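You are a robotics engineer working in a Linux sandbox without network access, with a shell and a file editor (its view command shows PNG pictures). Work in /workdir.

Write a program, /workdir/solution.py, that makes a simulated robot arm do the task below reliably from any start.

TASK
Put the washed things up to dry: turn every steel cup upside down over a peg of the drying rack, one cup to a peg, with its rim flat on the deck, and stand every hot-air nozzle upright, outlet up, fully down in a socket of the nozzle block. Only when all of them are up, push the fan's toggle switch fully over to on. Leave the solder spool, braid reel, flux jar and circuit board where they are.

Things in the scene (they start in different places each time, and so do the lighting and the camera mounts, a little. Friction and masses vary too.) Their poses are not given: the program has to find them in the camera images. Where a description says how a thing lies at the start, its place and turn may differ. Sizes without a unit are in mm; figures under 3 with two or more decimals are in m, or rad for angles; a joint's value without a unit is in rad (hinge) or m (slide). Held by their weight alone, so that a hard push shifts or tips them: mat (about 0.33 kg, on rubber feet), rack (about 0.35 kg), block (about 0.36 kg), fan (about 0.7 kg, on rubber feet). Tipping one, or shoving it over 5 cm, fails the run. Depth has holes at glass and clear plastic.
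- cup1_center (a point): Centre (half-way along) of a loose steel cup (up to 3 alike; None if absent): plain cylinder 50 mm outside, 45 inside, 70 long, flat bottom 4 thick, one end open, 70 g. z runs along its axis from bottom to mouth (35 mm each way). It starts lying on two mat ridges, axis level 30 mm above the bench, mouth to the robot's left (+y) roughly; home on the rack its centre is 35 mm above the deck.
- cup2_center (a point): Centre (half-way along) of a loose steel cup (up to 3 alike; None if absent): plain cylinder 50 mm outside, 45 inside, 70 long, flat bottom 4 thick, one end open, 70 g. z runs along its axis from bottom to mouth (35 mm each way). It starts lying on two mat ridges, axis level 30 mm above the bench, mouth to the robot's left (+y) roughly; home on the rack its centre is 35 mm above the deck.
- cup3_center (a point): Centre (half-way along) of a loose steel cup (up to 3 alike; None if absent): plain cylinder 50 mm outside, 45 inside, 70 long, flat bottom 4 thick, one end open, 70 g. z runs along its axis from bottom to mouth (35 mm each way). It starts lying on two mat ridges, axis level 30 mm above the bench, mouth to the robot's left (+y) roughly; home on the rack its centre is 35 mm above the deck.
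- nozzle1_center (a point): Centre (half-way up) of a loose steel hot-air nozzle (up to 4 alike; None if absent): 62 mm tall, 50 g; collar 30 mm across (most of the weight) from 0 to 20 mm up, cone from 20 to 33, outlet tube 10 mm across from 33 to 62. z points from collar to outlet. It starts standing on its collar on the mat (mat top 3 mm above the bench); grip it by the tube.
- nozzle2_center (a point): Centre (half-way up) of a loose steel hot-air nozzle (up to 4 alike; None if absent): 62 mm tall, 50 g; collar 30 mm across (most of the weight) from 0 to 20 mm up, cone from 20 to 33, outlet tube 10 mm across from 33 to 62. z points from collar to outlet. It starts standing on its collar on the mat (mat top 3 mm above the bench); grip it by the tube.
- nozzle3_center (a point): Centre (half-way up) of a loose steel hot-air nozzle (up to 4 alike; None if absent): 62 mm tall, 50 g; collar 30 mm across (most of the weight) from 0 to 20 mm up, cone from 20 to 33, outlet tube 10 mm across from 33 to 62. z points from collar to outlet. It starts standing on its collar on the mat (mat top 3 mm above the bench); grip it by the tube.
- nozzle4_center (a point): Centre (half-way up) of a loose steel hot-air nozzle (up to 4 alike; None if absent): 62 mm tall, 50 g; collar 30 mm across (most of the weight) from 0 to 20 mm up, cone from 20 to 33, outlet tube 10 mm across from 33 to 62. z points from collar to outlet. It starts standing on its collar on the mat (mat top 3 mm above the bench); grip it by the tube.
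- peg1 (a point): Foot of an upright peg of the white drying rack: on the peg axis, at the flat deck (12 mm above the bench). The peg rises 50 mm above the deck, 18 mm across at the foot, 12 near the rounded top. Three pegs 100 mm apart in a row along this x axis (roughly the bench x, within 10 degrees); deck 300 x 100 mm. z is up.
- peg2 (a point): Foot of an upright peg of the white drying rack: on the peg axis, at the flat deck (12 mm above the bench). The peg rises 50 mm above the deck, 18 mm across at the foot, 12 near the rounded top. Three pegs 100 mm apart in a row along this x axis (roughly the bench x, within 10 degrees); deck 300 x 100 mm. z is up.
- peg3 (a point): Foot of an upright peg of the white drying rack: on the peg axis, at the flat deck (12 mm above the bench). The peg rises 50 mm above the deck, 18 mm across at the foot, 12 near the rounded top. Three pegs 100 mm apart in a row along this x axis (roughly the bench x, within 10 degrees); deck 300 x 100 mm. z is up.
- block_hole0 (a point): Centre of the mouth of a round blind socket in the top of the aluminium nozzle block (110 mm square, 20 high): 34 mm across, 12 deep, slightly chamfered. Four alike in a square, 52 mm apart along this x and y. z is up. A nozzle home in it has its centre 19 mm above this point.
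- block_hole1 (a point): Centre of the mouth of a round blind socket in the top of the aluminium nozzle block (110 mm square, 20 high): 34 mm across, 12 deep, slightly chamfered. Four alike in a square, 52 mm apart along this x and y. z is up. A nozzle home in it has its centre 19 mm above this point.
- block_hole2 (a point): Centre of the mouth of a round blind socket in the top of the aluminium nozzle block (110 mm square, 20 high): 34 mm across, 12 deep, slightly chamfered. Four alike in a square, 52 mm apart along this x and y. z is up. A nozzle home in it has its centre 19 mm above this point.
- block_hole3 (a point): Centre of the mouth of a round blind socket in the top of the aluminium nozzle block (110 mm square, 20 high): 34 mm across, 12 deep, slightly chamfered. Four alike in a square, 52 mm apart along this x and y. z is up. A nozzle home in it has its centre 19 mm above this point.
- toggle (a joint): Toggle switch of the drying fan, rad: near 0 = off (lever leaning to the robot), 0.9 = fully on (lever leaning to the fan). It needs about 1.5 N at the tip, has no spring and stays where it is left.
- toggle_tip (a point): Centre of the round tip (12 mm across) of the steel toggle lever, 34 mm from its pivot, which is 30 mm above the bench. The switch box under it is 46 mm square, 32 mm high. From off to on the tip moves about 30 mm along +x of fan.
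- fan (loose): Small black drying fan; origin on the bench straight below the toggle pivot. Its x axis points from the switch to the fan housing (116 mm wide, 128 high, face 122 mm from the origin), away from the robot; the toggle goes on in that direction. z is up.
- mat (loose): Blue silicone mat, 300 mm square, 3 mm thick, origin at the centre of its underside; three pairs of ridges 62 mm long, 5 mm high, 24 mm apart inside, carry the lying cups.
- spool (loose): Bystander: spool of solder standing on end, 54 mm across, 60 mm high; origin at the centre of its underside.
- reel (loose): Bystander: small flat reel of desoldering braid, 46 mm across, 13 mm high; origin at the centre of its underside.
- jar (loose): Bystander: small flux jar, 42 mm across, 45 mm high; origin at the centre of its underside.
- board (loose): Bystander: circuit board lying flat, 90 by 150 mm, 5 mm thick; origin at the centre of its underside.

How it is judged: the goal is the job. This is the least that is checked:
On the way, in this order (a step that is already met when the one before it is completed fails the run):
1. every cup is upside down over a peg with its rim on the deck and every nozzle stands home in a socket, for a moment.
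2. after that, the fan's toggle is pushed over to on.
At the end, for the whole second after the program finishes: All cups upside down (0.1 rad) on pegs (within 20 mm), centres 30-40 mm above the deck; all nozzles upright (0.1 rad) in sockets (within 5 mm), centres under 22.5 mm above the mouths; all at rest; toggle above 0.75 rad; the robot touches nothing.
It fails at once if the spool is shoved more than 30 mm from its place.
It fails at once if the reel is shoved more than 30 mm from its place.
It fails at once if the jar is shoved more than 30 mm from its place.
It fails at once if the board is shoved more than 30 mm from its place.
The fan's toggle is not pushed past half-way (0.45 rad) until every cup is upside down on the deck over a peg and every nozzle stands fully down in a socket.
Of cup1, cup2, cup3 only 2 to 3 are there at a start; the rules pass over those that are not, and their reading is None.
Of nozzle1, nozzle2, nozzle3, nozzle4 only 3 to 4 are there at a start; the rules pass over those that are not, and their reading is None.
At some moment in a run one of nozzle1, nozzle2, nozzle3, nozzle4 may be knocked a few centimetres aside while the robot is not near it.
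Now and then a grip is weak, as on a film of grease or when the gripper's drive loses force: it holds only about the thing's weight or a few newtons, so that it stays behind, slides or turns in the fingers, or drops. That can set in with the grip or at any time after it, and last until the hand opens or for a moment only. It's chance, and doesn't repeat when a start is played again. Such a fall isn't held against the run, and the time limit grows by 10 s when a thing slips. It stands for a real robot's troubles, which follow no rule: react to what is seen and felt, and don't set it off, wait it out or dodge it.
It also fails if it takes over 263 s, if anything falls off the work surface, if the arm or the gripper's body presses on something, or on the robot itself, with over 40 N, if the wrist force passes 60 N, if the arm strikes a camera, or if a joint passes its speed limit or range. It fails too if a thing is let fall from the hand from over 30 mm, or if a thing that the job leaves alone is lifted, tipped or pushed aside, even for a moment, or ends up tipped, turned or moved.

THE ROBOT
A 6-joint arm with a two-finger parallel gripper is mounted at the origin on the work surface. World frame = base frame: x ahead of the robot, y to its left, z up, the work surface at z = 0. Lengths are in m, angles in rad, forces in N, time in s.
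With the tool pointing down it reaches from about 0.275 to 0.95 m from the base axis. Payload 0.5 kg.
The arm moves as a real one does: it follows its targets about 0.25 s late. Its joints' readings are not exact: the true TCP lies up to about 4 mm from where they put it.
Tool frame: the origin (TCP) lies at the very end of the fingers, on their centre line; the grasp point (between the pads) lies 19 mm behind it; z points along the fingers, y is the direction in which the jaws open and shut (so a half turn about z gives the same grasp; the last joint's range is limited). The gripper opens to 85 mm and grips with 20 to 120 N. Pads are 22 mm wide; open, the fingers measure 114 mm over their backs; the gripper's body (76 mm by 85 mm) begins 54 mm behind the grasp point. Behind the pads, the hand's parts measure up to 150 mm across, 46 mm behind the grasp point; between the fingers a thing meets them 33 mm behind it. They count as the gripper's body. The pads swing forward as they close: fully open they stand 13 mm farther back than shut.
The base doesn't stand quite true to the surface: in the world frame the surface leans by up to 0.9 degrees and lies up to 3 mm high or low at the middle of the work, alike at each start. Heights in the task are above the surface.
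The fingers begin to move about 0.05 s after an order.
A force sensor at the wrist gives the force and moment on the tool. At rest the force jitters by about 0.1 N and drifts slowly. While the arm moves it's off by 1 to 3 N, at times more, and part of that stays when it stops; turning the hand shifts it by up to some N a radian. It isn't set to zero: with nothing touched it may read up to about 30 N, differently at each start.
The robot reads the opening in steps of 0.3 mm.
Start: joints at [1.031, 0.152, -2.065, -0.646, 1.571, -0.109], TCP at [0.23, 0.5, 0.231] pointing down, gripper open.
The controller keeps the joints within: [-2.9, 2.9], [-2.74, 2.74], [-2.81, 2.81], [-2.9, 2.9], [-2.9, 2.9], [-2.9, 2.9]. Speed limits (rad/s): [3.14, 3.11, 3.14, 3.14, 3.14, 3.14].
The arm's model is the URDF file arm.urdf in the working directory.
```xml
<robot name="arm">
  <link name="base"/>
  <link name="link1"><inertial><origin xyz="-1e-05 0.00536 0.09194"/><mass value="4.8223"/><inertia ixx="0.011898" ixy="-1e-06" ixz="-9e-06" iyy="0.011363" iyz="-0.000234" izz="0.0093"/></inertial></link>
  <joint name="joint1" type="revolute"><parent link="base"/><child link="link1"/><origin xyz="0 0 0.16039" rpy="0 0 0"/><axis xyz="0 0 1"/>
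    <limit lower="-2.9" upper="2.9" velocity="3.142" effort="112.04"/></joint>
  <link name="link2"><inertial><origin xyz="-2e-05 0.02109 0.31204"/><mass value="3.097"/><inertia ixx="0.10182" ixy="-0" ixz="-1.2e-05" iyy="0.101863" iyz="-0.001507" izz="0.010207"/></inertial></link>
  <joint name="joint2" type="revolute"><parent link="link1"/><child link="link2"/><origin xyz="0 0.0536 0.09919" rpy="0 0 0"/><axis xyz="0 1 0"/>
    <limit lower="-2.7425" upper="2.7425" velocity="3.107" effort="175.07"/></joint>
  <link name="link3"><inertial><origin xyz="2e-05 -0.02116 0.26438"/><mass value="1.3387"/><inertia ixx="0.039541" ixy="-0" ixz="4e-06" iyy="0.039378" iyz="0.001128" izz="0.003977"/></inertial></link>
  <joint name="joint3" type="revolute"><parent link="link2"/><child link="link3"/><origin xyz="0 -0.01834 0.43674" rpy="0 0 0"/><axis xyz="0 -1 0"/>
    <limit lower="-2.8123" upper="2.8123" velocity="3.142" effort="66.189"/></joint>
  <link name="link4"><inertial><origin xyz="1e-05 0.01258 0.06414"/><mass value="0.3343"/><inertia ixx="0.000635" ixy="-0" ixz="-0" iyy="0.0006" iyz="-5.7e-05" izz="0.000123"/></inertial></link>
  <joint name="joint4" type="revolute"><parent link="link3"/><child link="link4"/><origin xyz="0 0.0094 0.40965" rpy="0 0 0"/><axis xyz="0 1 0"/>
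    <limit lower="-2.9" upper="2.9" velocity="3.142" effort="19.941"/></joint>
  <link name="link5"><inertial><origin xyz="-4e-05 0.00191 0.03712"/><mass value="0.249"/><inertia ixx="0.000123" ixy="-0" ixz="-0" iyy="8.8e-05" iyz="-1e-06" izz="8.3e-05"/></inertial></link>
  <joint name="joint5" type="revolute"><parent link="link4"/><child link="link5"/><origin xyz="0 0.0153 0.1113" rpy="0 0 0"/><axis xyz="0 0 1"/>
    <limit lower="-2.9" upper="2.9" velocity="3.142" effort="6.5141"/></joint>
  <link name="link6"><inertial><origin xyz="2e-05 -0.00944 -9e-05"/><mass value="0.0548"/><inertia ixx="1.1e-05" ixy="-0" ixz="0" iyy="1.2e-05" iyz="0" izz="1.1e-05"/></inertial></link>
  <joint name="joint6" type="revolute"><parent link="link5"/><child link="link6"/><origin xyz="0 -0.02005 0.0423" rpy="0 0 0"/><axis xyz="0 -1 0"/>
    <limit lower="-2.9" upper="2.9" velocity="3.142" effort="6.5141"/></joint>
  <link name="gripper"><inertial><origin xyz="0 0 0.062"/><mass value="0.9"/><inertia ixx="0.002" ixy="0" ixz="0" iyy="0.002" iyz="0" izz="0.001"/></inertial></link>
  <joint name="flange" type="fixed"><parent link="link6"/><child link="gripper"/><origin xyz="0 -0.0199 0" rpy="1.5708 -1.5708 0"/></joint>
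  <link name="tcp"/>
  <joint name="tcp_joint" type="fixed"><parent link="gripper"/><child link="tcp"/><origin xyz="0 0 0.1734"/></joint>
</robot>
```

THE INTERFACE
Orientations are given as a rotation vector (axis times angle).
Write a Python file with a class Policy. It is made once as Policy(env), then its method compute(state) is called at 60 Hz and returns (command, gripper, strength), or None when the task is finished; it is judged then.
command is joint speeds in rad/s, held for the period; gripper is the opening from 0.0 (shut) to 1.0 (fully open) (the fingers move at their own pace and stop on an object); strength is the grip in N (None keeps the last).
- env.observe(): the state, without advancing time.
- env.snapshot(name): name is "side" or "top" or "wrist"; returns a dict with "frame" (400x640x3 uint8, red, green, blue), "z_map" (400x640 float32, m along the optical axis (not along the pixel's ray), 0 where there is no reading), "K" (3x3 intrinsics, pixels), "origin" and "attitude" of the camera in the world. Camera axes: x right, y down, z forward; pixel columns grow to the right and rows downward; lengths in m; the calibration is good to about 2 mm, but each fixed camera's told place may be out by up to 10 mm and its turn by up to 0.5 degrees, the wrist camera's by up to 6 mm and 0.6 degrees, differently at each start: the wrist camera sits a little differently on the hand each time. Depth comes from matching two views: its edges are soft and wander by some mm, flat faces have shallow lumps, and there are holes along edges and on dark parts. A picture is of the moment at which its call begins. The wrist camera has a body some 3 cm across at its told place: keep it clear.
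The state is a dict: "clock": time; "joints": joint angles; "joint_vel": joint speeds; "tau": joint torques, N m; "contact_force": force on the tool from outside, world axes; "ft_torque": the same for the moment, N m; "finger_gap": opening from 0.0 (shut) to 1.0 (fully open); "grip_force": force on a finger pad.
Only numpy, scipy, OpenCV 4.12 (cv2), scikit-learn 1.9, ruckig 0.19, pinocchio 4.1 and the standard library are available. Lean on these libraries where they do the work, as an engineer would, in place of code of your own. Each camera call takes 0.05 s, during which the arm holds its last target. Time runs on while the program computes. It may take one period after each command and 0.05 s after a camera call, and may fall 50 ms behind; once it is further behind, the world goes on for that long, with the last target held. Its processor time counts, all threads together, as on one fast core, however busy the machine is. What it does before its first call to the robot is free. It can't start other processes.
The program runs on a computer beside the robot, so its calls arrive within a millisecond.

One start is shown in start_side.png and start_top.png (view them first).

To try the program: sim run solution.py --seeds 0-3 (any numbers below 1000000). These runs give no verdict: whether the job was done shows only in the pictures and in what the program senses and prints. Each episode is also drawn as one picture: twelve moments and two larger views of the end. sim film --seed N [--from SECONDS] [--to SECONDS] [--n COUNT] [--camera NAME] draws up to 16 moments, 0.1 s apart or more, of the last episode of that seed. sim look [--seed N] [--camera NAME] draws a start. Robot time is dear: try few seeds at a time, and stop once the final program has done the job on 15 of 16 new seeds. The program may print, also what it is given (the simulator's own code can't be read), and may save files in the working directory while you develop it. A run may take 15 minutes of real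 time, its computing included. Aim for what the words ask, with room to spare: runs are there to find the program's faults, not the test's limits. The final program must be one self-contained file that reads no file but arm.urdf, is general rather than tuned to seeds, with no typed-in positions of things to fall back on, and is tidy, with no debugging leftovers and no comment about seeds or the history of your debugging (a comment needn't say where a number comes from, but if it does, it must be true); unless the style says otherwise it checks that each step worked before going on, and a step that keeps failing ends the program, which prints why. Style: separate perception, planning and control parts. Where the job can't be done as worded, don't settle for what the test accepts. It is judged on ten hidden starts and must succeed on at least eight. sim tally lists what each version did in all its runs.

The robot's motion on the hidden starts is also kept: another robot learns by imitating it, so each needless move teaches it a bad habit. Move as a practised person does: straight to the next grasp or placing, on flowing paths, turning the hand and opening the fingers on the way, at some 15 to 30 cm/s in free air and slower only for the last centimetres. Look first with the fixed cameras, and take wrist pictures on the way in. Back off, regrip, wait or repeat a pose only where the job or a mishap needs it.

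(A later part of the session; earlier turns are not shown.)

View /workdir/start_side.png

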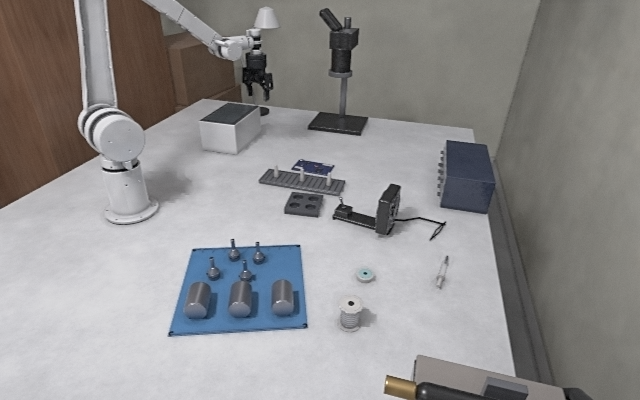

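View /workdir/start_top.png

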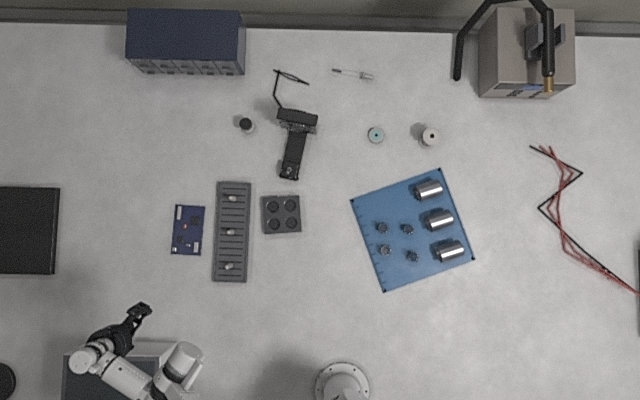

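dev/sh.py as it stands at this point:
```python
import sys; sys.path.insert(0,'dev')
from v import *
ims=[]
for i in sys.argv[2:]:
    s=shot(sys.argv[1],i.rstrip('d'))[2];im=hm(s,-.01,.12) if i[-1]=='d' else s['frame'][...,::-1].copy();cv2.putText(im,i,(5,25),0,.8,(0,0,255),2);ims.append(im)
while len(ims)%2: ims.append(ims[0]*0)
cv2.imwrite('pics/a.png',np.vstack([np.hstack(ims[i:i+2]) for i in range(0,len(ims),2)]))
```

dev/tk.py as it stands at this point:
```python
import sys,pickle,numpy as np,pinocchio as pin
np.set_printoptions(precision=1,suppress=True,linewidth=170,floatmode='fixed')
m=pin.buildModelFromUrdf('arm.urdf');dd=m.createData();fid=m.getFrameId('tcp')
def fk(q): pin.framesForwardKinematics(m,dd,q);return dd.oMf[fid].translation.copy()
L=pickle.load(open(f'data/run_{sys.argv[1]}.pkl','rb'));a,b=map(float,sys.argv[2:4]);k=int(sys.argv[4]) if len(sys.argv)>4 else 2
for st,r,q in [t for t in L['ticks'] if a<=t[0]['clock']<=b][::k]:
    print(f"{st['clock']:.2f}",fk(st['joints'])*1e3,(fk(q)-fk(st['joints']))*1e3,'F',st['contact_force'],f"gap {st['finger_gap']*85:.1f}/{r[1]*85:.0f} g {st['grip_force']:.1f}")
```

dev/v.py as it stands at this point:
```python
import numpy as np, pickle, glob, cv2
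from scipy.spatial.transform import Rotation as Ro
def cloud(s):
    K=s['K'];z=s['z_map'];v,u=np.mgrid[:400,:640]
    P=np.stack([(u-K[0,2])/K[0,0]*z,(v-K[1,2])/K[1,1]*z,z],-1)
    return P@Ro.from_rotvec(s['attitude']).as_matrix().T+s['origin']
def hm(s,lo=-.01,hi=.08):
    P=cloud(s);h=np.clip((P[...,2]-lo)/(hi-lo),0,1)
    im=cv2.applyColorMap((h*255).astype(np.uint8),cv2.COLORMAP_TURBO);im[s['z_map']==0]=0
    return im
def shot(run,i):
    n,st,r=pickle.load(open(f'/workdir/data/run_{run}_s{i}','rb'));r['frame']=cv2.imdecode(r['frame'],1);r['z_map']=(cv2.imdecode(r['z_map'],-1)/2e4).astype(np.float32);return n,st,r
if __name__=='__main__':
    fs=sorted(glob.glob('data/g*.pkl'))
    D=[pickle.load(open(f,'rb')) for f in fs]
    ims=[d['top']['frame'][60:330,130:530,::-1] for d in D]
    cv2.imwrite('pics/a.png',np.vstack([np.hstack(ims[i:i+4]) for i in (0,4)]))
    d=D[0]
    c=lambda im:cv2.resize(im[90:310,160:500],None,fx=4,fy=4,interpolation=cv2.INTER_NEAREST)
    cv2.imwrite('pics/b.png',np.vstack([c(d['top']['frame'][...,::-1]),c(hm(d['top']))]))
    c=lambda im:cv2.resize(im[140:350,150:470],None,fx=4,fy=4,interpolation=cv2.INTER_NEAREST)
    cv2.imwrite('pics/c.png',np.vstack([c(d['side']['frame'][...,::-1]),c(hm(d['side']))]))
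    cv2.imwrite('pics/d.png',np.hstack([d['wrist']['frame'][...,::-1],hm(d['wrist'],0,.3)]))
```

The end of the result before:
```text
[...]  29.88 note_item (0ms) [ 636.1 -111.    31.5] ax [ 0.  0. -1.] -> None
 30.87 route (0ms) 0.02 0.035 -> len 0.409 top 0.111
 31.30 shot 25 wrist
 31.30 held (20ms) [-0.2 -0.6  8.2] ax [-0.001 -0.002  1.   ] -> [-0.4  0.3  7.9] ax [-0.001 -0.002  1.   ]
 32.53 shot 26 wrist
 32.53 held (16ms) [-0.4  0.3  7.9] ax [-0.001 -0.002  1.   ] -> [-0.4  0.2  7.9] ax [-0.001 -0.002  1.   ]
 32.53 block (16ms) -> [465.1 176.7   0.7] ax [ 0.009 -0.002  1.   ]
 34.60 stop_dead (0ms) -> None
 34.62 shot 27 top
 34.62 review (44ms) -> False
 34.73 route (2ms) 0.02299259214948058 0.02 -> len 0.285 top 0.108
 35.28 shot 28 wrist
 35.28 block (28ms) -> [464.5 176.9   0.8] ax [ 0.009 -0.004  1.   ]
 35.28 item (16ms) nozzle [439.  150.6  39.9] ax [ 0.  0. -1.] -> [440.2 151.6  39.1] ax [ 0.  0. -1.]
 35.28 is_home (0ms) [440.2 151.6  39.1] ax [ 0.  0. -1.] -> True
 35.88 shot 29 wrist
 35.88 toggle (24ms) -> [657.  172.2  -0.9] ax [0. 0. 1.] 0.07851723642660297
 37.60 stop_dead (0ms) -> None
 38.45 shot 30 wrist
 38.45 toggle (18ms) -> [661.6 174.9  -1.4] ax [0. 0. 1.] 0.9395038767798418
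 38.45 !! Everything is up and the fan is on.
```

View /workdir/pics/film_13_2.png

```bash
cd /workdir; python dev/tk.py 4912_896 35.8 38.6 3; python dev/tk.py 4912_896 32.5 34.8 4;python dev/tk.py 4912_896 7.9 8.4 2; cat > dev/sp.py <<'E'
import sys,pickle,numpy as np,pinocchio as pin,cv2
m=pin.buildModelFromUrdf('arm.urdf');dd=m.createData();fid=m.getFrameId('tcp')
def fk(q): pin.framesForwardKinematics(m,dd,q);return dd.oMf[fid].translation.copy()
L=pickle.load(open(f'data/run_{sys.argv[1]}.pkl','rb'))['ticks']
t=np.array([l[0]['clock'] for l in L]);P=np.array([fk(l[0]['joints']) for l in L]);v=np.linalg.norm(np.gradient(P,t,axis=0),axis=1)
im=np.zeros((1000,1800,3),np.uint8);X=t/t[-1]*1800
def pl(x,y,c): cv2.polylines(im,[np.c_[x,y].astype(np.int32)],False,c)
for g in (0,.1,.2,.3): cv2.line(im,(0,int(350-g*1000)),(1800,int(350-g*1000)),(60,60,60))
for s in range(0,int(t[-1]),5): cv2.putText(im,str(s),(int(s/t[-1]*1800),370),0,.5,(255,255,255))
pl(X,350-v*1000,(255,255,255));pl(X,350-P[:,2]*1000,(0,200,0));pl(X,500-np.array([l[0]['grip_force'] for l in L])*2,(0,200,255))
pl(X,440-np.array([l[0]['contact_force'][2] for l in L])*5,(255,100,100))
pl(700-P[:,1]*1300,980-P[:,2]*1800,(255,255,255));pl(1550-P[:,1]*500,1080-P[:,0]*700,(255,255,255))
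cv2.imwrite('pics/b.png',im)
E
python dev/sp.py 4912_896; python dev/sh.py 4912_896 29 30 26 28
```

View /workdir/pics/b.png

View /workdir/pics/a.png

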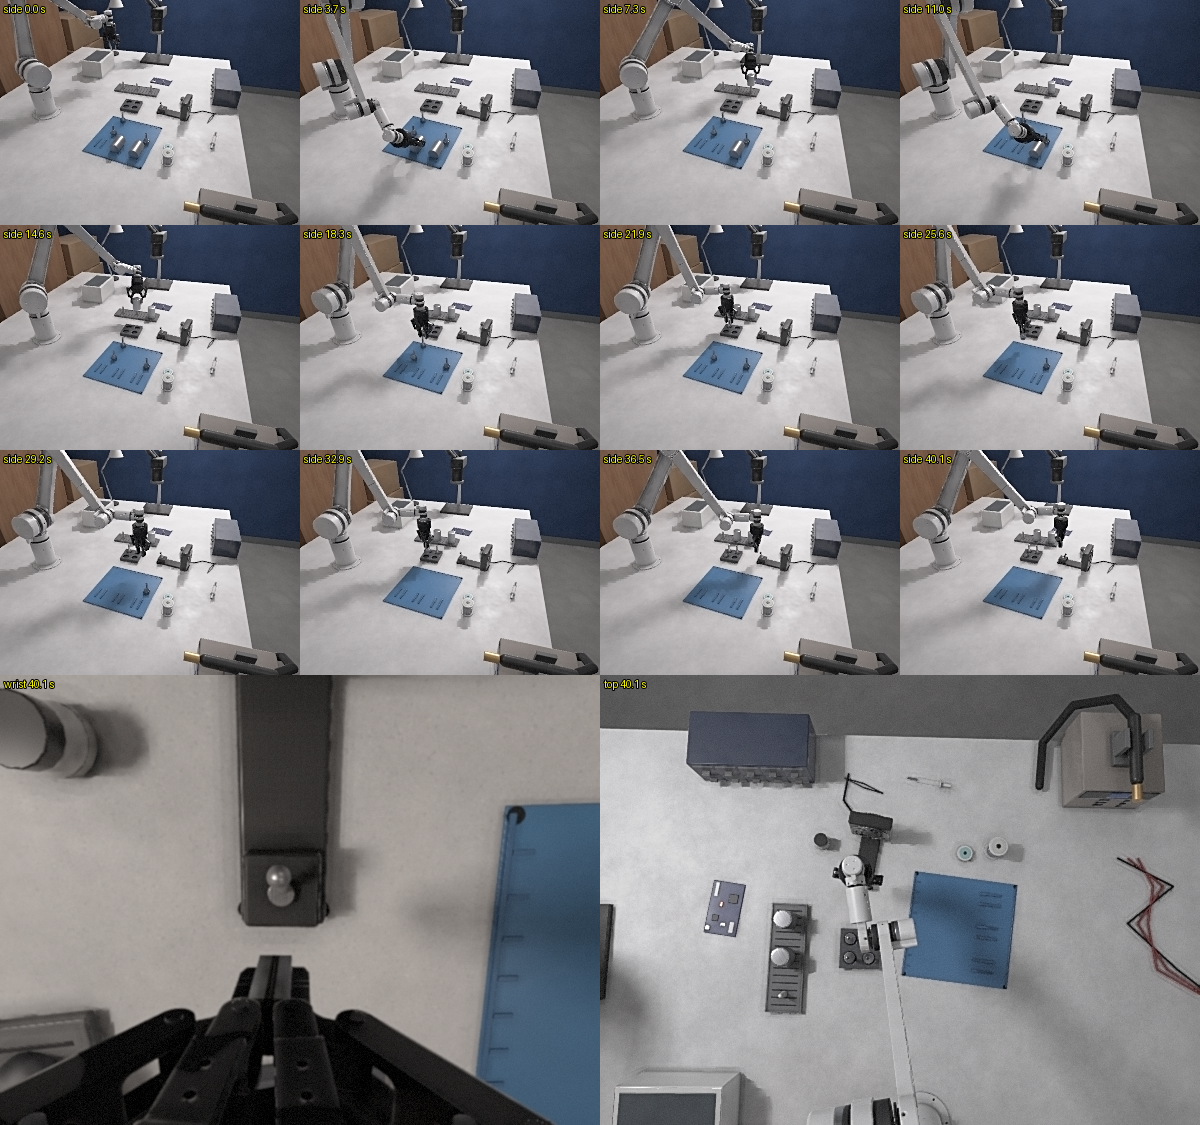

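```text
35.80 [528.5 169.9 108.1] [50.9  6.2 -4.3] F [ 0.0 -2.4 -5.3] gap 0.0/0 g 0.0
35.85 [537.5 171.8 108.1] [53.5  6.4 -7.9] F [-0.1 -2.2 -5.3] gap 0.0/0 g 0.0
35.95 [556.4 175.6 107.2] [ 44.5   4.1 -13.2] F [-1.4 -2.8 -7.2] gap 0.0/0 g 0.0
36.00 [566.2 177.4 106.0] [ 40.2   2.2 -19.3] F [ 0.2 -2.1 -4.8] gap 0.0/0 g 0.0
36.05 [575.0 179.0 104.1] [ 34.3  -0.3 -24.6] F [-1.5 -1.7 -6.1] gap 0.0/0 g 0.0
36.10 [582.8 180.3 101.6] [ 29.2  -2.2 -28.8] F [-1.0 -0.9 -6.7] gap 0.0/0 g 0.0
36.15 [589.8 181.2  97.9] [ 25.1  -3.3 -31.7] F [-0.5 -1.0 -6.0] gap 0.0/0 g 0.0
36.20 [595.0 181.5  92.7] [ 22.6  -3.8 -32.4] F [-0.1 -1.5 -5.9] gap 0.0/0 g 0.0
36.25 [599.4 181.5  86.8] [ 21.7  -4.3 -31.2] F [-0.5 -1.2 -6.3] gap 0.0/0 g 0.0
36.30 [603.4 181.5  80.6] [ 22.5  -4.9 -26.8] F [-1.1 -1.7 -6.4] gap 0.0/0 g 0.0
36.35 [606.8 181.3  74.4] [ 23.5  -5.4 -20.7] F [-1.3 -2.3 -6.0] gap 0.0/0 g 0.0
36.40 [610.1 181.0  68.5] [ 24.1  -5.6 -14.8] F [-1.0 -2.3 -7.3] gap 0.0/0 g 0.0
36.45 [613.7 180.5  63.5] [23.8 -5.6 -9.8] F [-1.3 -2.8 -7.1] gap 0.0/0 g 0.0
36.50 [618.1 179.7  60.1] [22.2 -5.2 -6.3] F [-1.5 -2.1 -7.2] gap 0.0/0 g 0.0
36.55 [623.1 178.8  58.0] [19.7 -4.6 -4.3] F [-0.7 -1.7 -6.4] gap 0.0/0 g 0.0
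36.60 [628.3 177.9  57.1] [16.6 -4.0 -3.4] F [-1.4 -2.5 -5.6] gap 0.0/0 g 0.8
36.65 [632.8 177.2  56.9] [13.9 -3.6 -3.2] F [-4.6 -1.5 -2.2] gap 0.0/0 g 1.9
36.70 [636.5 176.5  56.7] [11.8 -3.2 -2.9] F [-3.4 -0.8 -3.1] gap 0.0/0 g 1.4
36.75 [639.6 175.8  56.4] [10.2 -2.7 -2.7] F [-3.5 -1.2 -3.7] gap 0.0/0 g 1.2
36.80 [642.3 175.2  56.1] [ 9.0 -2.2 -2.4] F [-2.6 -0.9 -4.5] gap 0.0/0 g 1.0
36.85 [644.6 174.7  55.7] [ 8.2 -1.9 -2.0] F [-2.4 -0.9 -4.7] gap 0.0/0 g 0.9
36.90 [646.6 174.2  55.4] [ 7.7 -1.7 -1.7] F [-2.6 -1.2 -5.0] gap 0.0/0 g 0.9
36.95 [648.3 173.8  55.1] [ 7.5 -1.5 -1.4] F [-2.7 -0.7 -4.9] gap 0.0/0 g 0.8
37.00 [650.0 173.5  54.9] [ 7.2 -1.4 -1.2] F [-2.3 -0.6 -4.8] gap 0.0/0 g 0.8
37.05 [651.6 173.3  54.8] [ 6.8 -1.3 -1.0] F [-2.0 -0.4 -5.2] gap 0.0/0 g 0.8
37.10 [653.0 173.0  54.5] [ 6.2 -1.2 -0.8] F [-2.0 -0.8 -5.6] gap 0.0/0 g 0.9
37.15 [654.3 172.8  54.3] [ 5.4 -1.0 -0.5] F [-2.0 -0.6 -6.6] gap 0.0/0 g 0.9
37.20 [655.4 172.6  53.9] [ 4.4 -0.8 -0.2] F [-4.3 -1.4 -4.9] gap 0.0/0 g 1.7
37.25 [656.7 172.3  53.9] [ 3.1 -0.6 -0.2] F [-4.1 -1.0 -4.8] gap 0.0/0 g 1.7
37.30 [657.7 172.1  54.0] [ 2.0 -0.4 -0.3] F [-3.7 -1.4 -5.3] gap 0.0/0 g 1.5
37.35 [658.5 172.0  54.0] [ 1.3 -0.2 -0.3] F [-3.8 -0.8 -5.3] gap 0.0/0 g 1.5
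37.40 [659.1 171.9  54.0] [ 0.7 -0.1 -0.3] F [-3.8 -1.0 -5.6] gap 0.0/0 g 1.5
37.45 [659.4 171.8  54.0] [ 0.4 -0.1 -0.3] F [-3.9 -1.2 -5.8] gap 0.0/0 g 1.5
37.50 [659.7 171.8  54.0] [ 0.1 -0.0 -0.3] F [-3.6 -1.4 -6.0] gap 0.0/0 g 1.4
37.55 [659.8 171.8  54.0] [-0.0 -0.0 -0.3] F [-3.8 -1.3 -6.0] gap 0.0/0 g 1.4
37.60 [659.9 171.8  54.1] [0.0 0.0 0.0] F [-3.5 -1.5 -6.2] gap 0.0/0 g 1.4
37.65 [660.0 171.8  54.1] [-0.1  0.0 -0.0] F [-3.4 -1.5 -6.3] gap 0.0/0 g 1.3
37.70 [660.0 171.8  54.1] [-0.2  0.0 -0.0] F [-3.4 -1.6 -6.5] gap 0.0/0 g 1.3
37.75 [660.1 171.8  54.1] [-0.4  0.0  0.5] F [-3.3 -1.5 -6.7] gap 0.0/0 g 1.2
37.80 [660.1 171.8  54.1] [-1.5  0.2  3.2] F [-3.2 -1.6 -6.7] gap 0.0/0 g 1.2
37.85 [660.1 171.8  54.1] [-3.8  0.5  9.0] F [-3.2 -1.5 -6.8] gap 0.0/0 g 1.2
37.90 [660.1 171.8  54.1] [-7.0  1.0 17.1] F [-3.1 -1.6 -6.6] gap 0.0/0 g 1.2
37.95 [660.0 171.7  54.1] [-10.3   1.5  25.7] F [-2.0 -1.5 -6.4] gap 0.0/0 g 0.5
38.00 [659.8 171.7  55.5] [-13.1   2.0  32.0] F [-0.8 -2.2 -6.6] gap 0.0/0 g 0.1
38.05 [659.5 171.6  59.7] [-15.1   2.3  33.6] F [-0.3 -2.1 -6.6] gap 0.0/0 g 0.0
38.10 [658.1 171.4  66.0] [-15.2   2.8  30.9] F [-0.8 -2.4 -7.0] gap 0.0/0 g 0.0
38.15 [655.8 171.0  73.4] [-13.6   3.2  25.2] F [-0.3 -1.3 -6.4] gap 0.0/0 g 0.0
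38.20 [653.4 170.8  81.1] [-11.3   3.5  18.0] F [-1.2 -1.3 -6.4] gap 0.0/0 g 0.0
38.25 [651.2 171.1  87.9] [-9.1  3.2 11.2] F [-2.1 -2.6 -4.8] gap 0.0/0 g 0.0
38.30 [649.2 171.7  93.1] [-7.2  2.6  5.9] F [-2.3 -2.4 -6.0] gap 0.0/0 g 0.0
38.35 [647.6 172.3  96.5] [-5.6  2.0  2.6] F [-1.0 -1.8 -5.0] gap 0.0/0 g 0.0
38.40 [646.2 172.8  98.2] [-4.2  1.5  0.9] F [-1.0 -2.2 -5.8] gap 0.0/0 g 0.0
32.50 [477.6 105.7 111.3] [-36.1  42.7 -18.0] F [-0.8 -1.8 -6.1] gap 8.7/0 g 25.7
32.62 [462.5 126.3 107.2] [-23.4  25.0 -24.6] F [-1.1 -1.7 -6.5] gap 8.7/0 g 25.7
32.68 [456.4 135.2 104.5] [-17.5  16.2 -28.8] F [-0.8 -1.6 -6.2] gap 8.7/0 g 25.7
32.75 [451.8 141.6  99.7] [-12.8   9.9 -29.3] F [-0.7 -1.4 -5.9] gap 8.7/0 g 25.7
32.82 [448.4 145.6  93.2] [ -9.4   5.9 -26.6] F [-0.6 -0.8 -6.6] gap 8.7/0 g 25.7
32.88 [446.2 147.8  86.3] [ -7.2   3.7 -22.6] F [-1.0 -1.3 -7.4] gap 8.7/0 g 25.7
32.95 [444.8 149.0  80.1] [ -5.8   2.5 -18.2] F [-0.8 -1.3 -7.0] gap 8.7/0 g 25.7
33.02 [443.5 149.8  74.5] [ -4.5   1.6 -13.4] F [-0.1 -1.7 -6.7] gap 8.7/0 g 25.7
33.08 [442.2 150.4  69.8] [-3.2  1.1 -8.8] F [-0.9 -1.7 -7.1] gap 8.7/0 g 25.7
33.15 [441.2 150.8  66.5] [-2.2  0.7 -5.4] F [-0.6 -2.0 -6.9] gap 8.7/0 g 25.7
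33.22 [440.7 151.1  64.4] [-1.7  0.4 -3.4] F [-0.1 -2.0 -7.2] gap 8.7/0 g 25.7
33.28 [440.4 151.3  63.4] [-1.5  0.2 -2.4] F [-0.4 -1.8 -7.0] gap 8.7/0 g 25.7
33.35 [440.3 151.5  62.9] [-1.3  0.0 -1.8] F [-0.2 -1.7 -6.6] gap 8.7/0 g 25.7
33.42 [440.2 151.6  62.6] [-1.3 -0.1 -1.5] F [-0.3 -1.8 -6.7] gap 8.7/0 g 25.7
33.48 [440.1 151.6  62.4] [-1.1 -0.2 -1.3] F [-0.3 -1.7 -6.6] gap 8.7/0 g 25.7
33.55 [440.0 151.7  62.1] [-1.0 -0.2 -1.1] F [-0.5 -1.6 -6.6] gap 8.7/0 g 25.7
33.62 [439.9 151.7  62.0] [-0.9 -0.2 -1.0] F [-0.5 -1.7 -6.6] gap 8.7/0 g 25.7
33.68 [439.8 151.7  61.8] [-0.8 -0.2 -1.1] F [-0.5 -1.8 -6.6] gap 8.7/0 g 25.7
33.75 [439.8 151.6  61.7] [-0.8 -0.2 -2.0] F [-0.3 -1.8 -6.6] gap 8.7/0 g 25.7
33.82 [439.8 151.6  61.6] [-0.8 -0.2 -3.4] F [-0.4 -1.7 -6.5] gap 8.7/0 g 25.7
33.88 [439.8 151.7  61.4] [-0.8 -0.2 -5.1] F [-0.6 -1.9 -6.5] gap 8.7/0 g 25.7
33.95 [439.9 151.7  60.7] [-0.9 -0.2 -6.4] F [-0.2 -2.3 -6.5] gap 8.7/0 g 25.7
34.02 [439.8 151.7  59.5] [-0.9 -0.2 -7.2] F [-0.3 -2.0 -6.6] gap 8.7/0 g 25.7
34.08 [439.8 151.7  57.9] [-0.8 -0.2 -7.6] F [ 0.2 -1.4 -6.3] gap 8.7/0 g 25.7
34.15 [439.7 151.6  56.0] [-0.7 -0.2 -7.6] F [-0.3 -1.6 -6.3] gap 8.7/0 g 25.7
34.22 [439.6 151.6  54.1] [-0.6 -0.1 -7.1] F [-0.1 -1.5 -6.8] gap 8.7/0 g 25.7
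34.28 [439.6 151.6  52.2] [-0.6 -0.1 -5.8] F [ 0.4 -1.8 -6.3] gap 8.7/0 g 25.7
34.35 [439.5 151.6  50.3] [-0.5 -0.1 -4.1] F [-0.5 -1.5 -6.4] gap 8.7/0 g 25.7
34.42 [439.5 151.6  48.8] [-0.5 -0.1 -2.6] F [-0.4 -1.3 -6.7] gap 8.7/0 g 25.7
34.48 [439.4 151.6  47.8] [-0.5 -0.1 -1.6] F [-0.0 -1.8 -7.1] gap 8.7/0 g 25.7
34.55 [439.8 151.7  47.5] [-0.8 -0.2 -1.3] F [-1.0 -1.6 -2.6] gap 8.7/0 g 26.2
34.62 [440.0 151.7  47.5] [-0.0 -0.0  0.0] F [-1.2 -1.8 -1.7] gap 8.7/32 g 26.3
34.73 [439.8 151.7  47.2] [0.1 0.0 0.3] F [-0.5 -1.6 -6.7] gap 19.4/32 g 0.0
34.80 [439.9 151.7  47.2] [0.1 0.0 1.6] F [-0.1 -1.7 -6.2] gap 29.4/32 g 0.0
7.90 [542.8 364.8  57.0] [-0.5 -0.2 -7.0] F [-0.7 -1.5 -7.1] gap 49.2/0 g 46.5
7.93 [542.8 364.8  55.9] [-0.5 -0.3 -6.0] F [-0.4 -1.3 -7.1] gap 49.2/0 g 46.5
7.97 [542.8 364.9  54.9] [-0.5 -0.3 -5.0] F [-0.2 -1.4 -6.9] gap 49.2/0 g 46.5
8.00 [542.8 364.9  54.0] [-0.5 -0.3 -4.1] F [-0.1 -1.1 -6.8] gap 49.2/0 g 46.5
8.03 [542.8 364.9  53.2] [-0.5 -0.3 -3.3] F [-0.1 -1.0 -6.9] gap 49.2/0 g 46.5
8.07 [542.8 364.9  52.5] [-0.5 -0.3 -2.7] F [-0.2 -0.6 -6.7] gap 49.2/0 g 46.5
8.10 [542.8 364.9  52.0] [-0.5 -0.3 -2.2] F [ 0.1 -1.0 -6.5] gap 49.2/0 g 46.5
8.13 [542.8 364.9  51.6] [-0.5 -0.3 -1.8] F [-0.2 -0.9 -6.7] gap 49.2/0 g 46.5
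8.17 [542.9 365.0  51.5] [-0.6 -0.4 -1.6] F [-1.0 -1.4 -2.9] gap 49.2/0 g 46.8
8.20 [543.0 365.1  51.5] [-0.1 -0.1 -0.0] F [-0.5 -1.4 -4.2] gap 49.2/70 g 46.8
8.28 [543.2 365.2  51.4] [-0.2 -0.2  0.1] F [-0.3 -0.8 -6.0] gap 55.0/70 g 0.0
8.32 [543.1 365.2  51.4] [-0.2 -0.2  0.1] F [-0.3 -0.9 -6.2] gap 59.5/70 g 0.0
8.35 [543.1 365.2  51.4] [-0.2 -0.2  0.4] F [-0.2 -0.9 -6.0] gap 64.4/70 g 0.0
8.38 [543.1 365.2  51.4] [-0.2 -0.2  1.4] F [-0.3 -0.9 -6.0] gap 68.9/70 g 0.0
```

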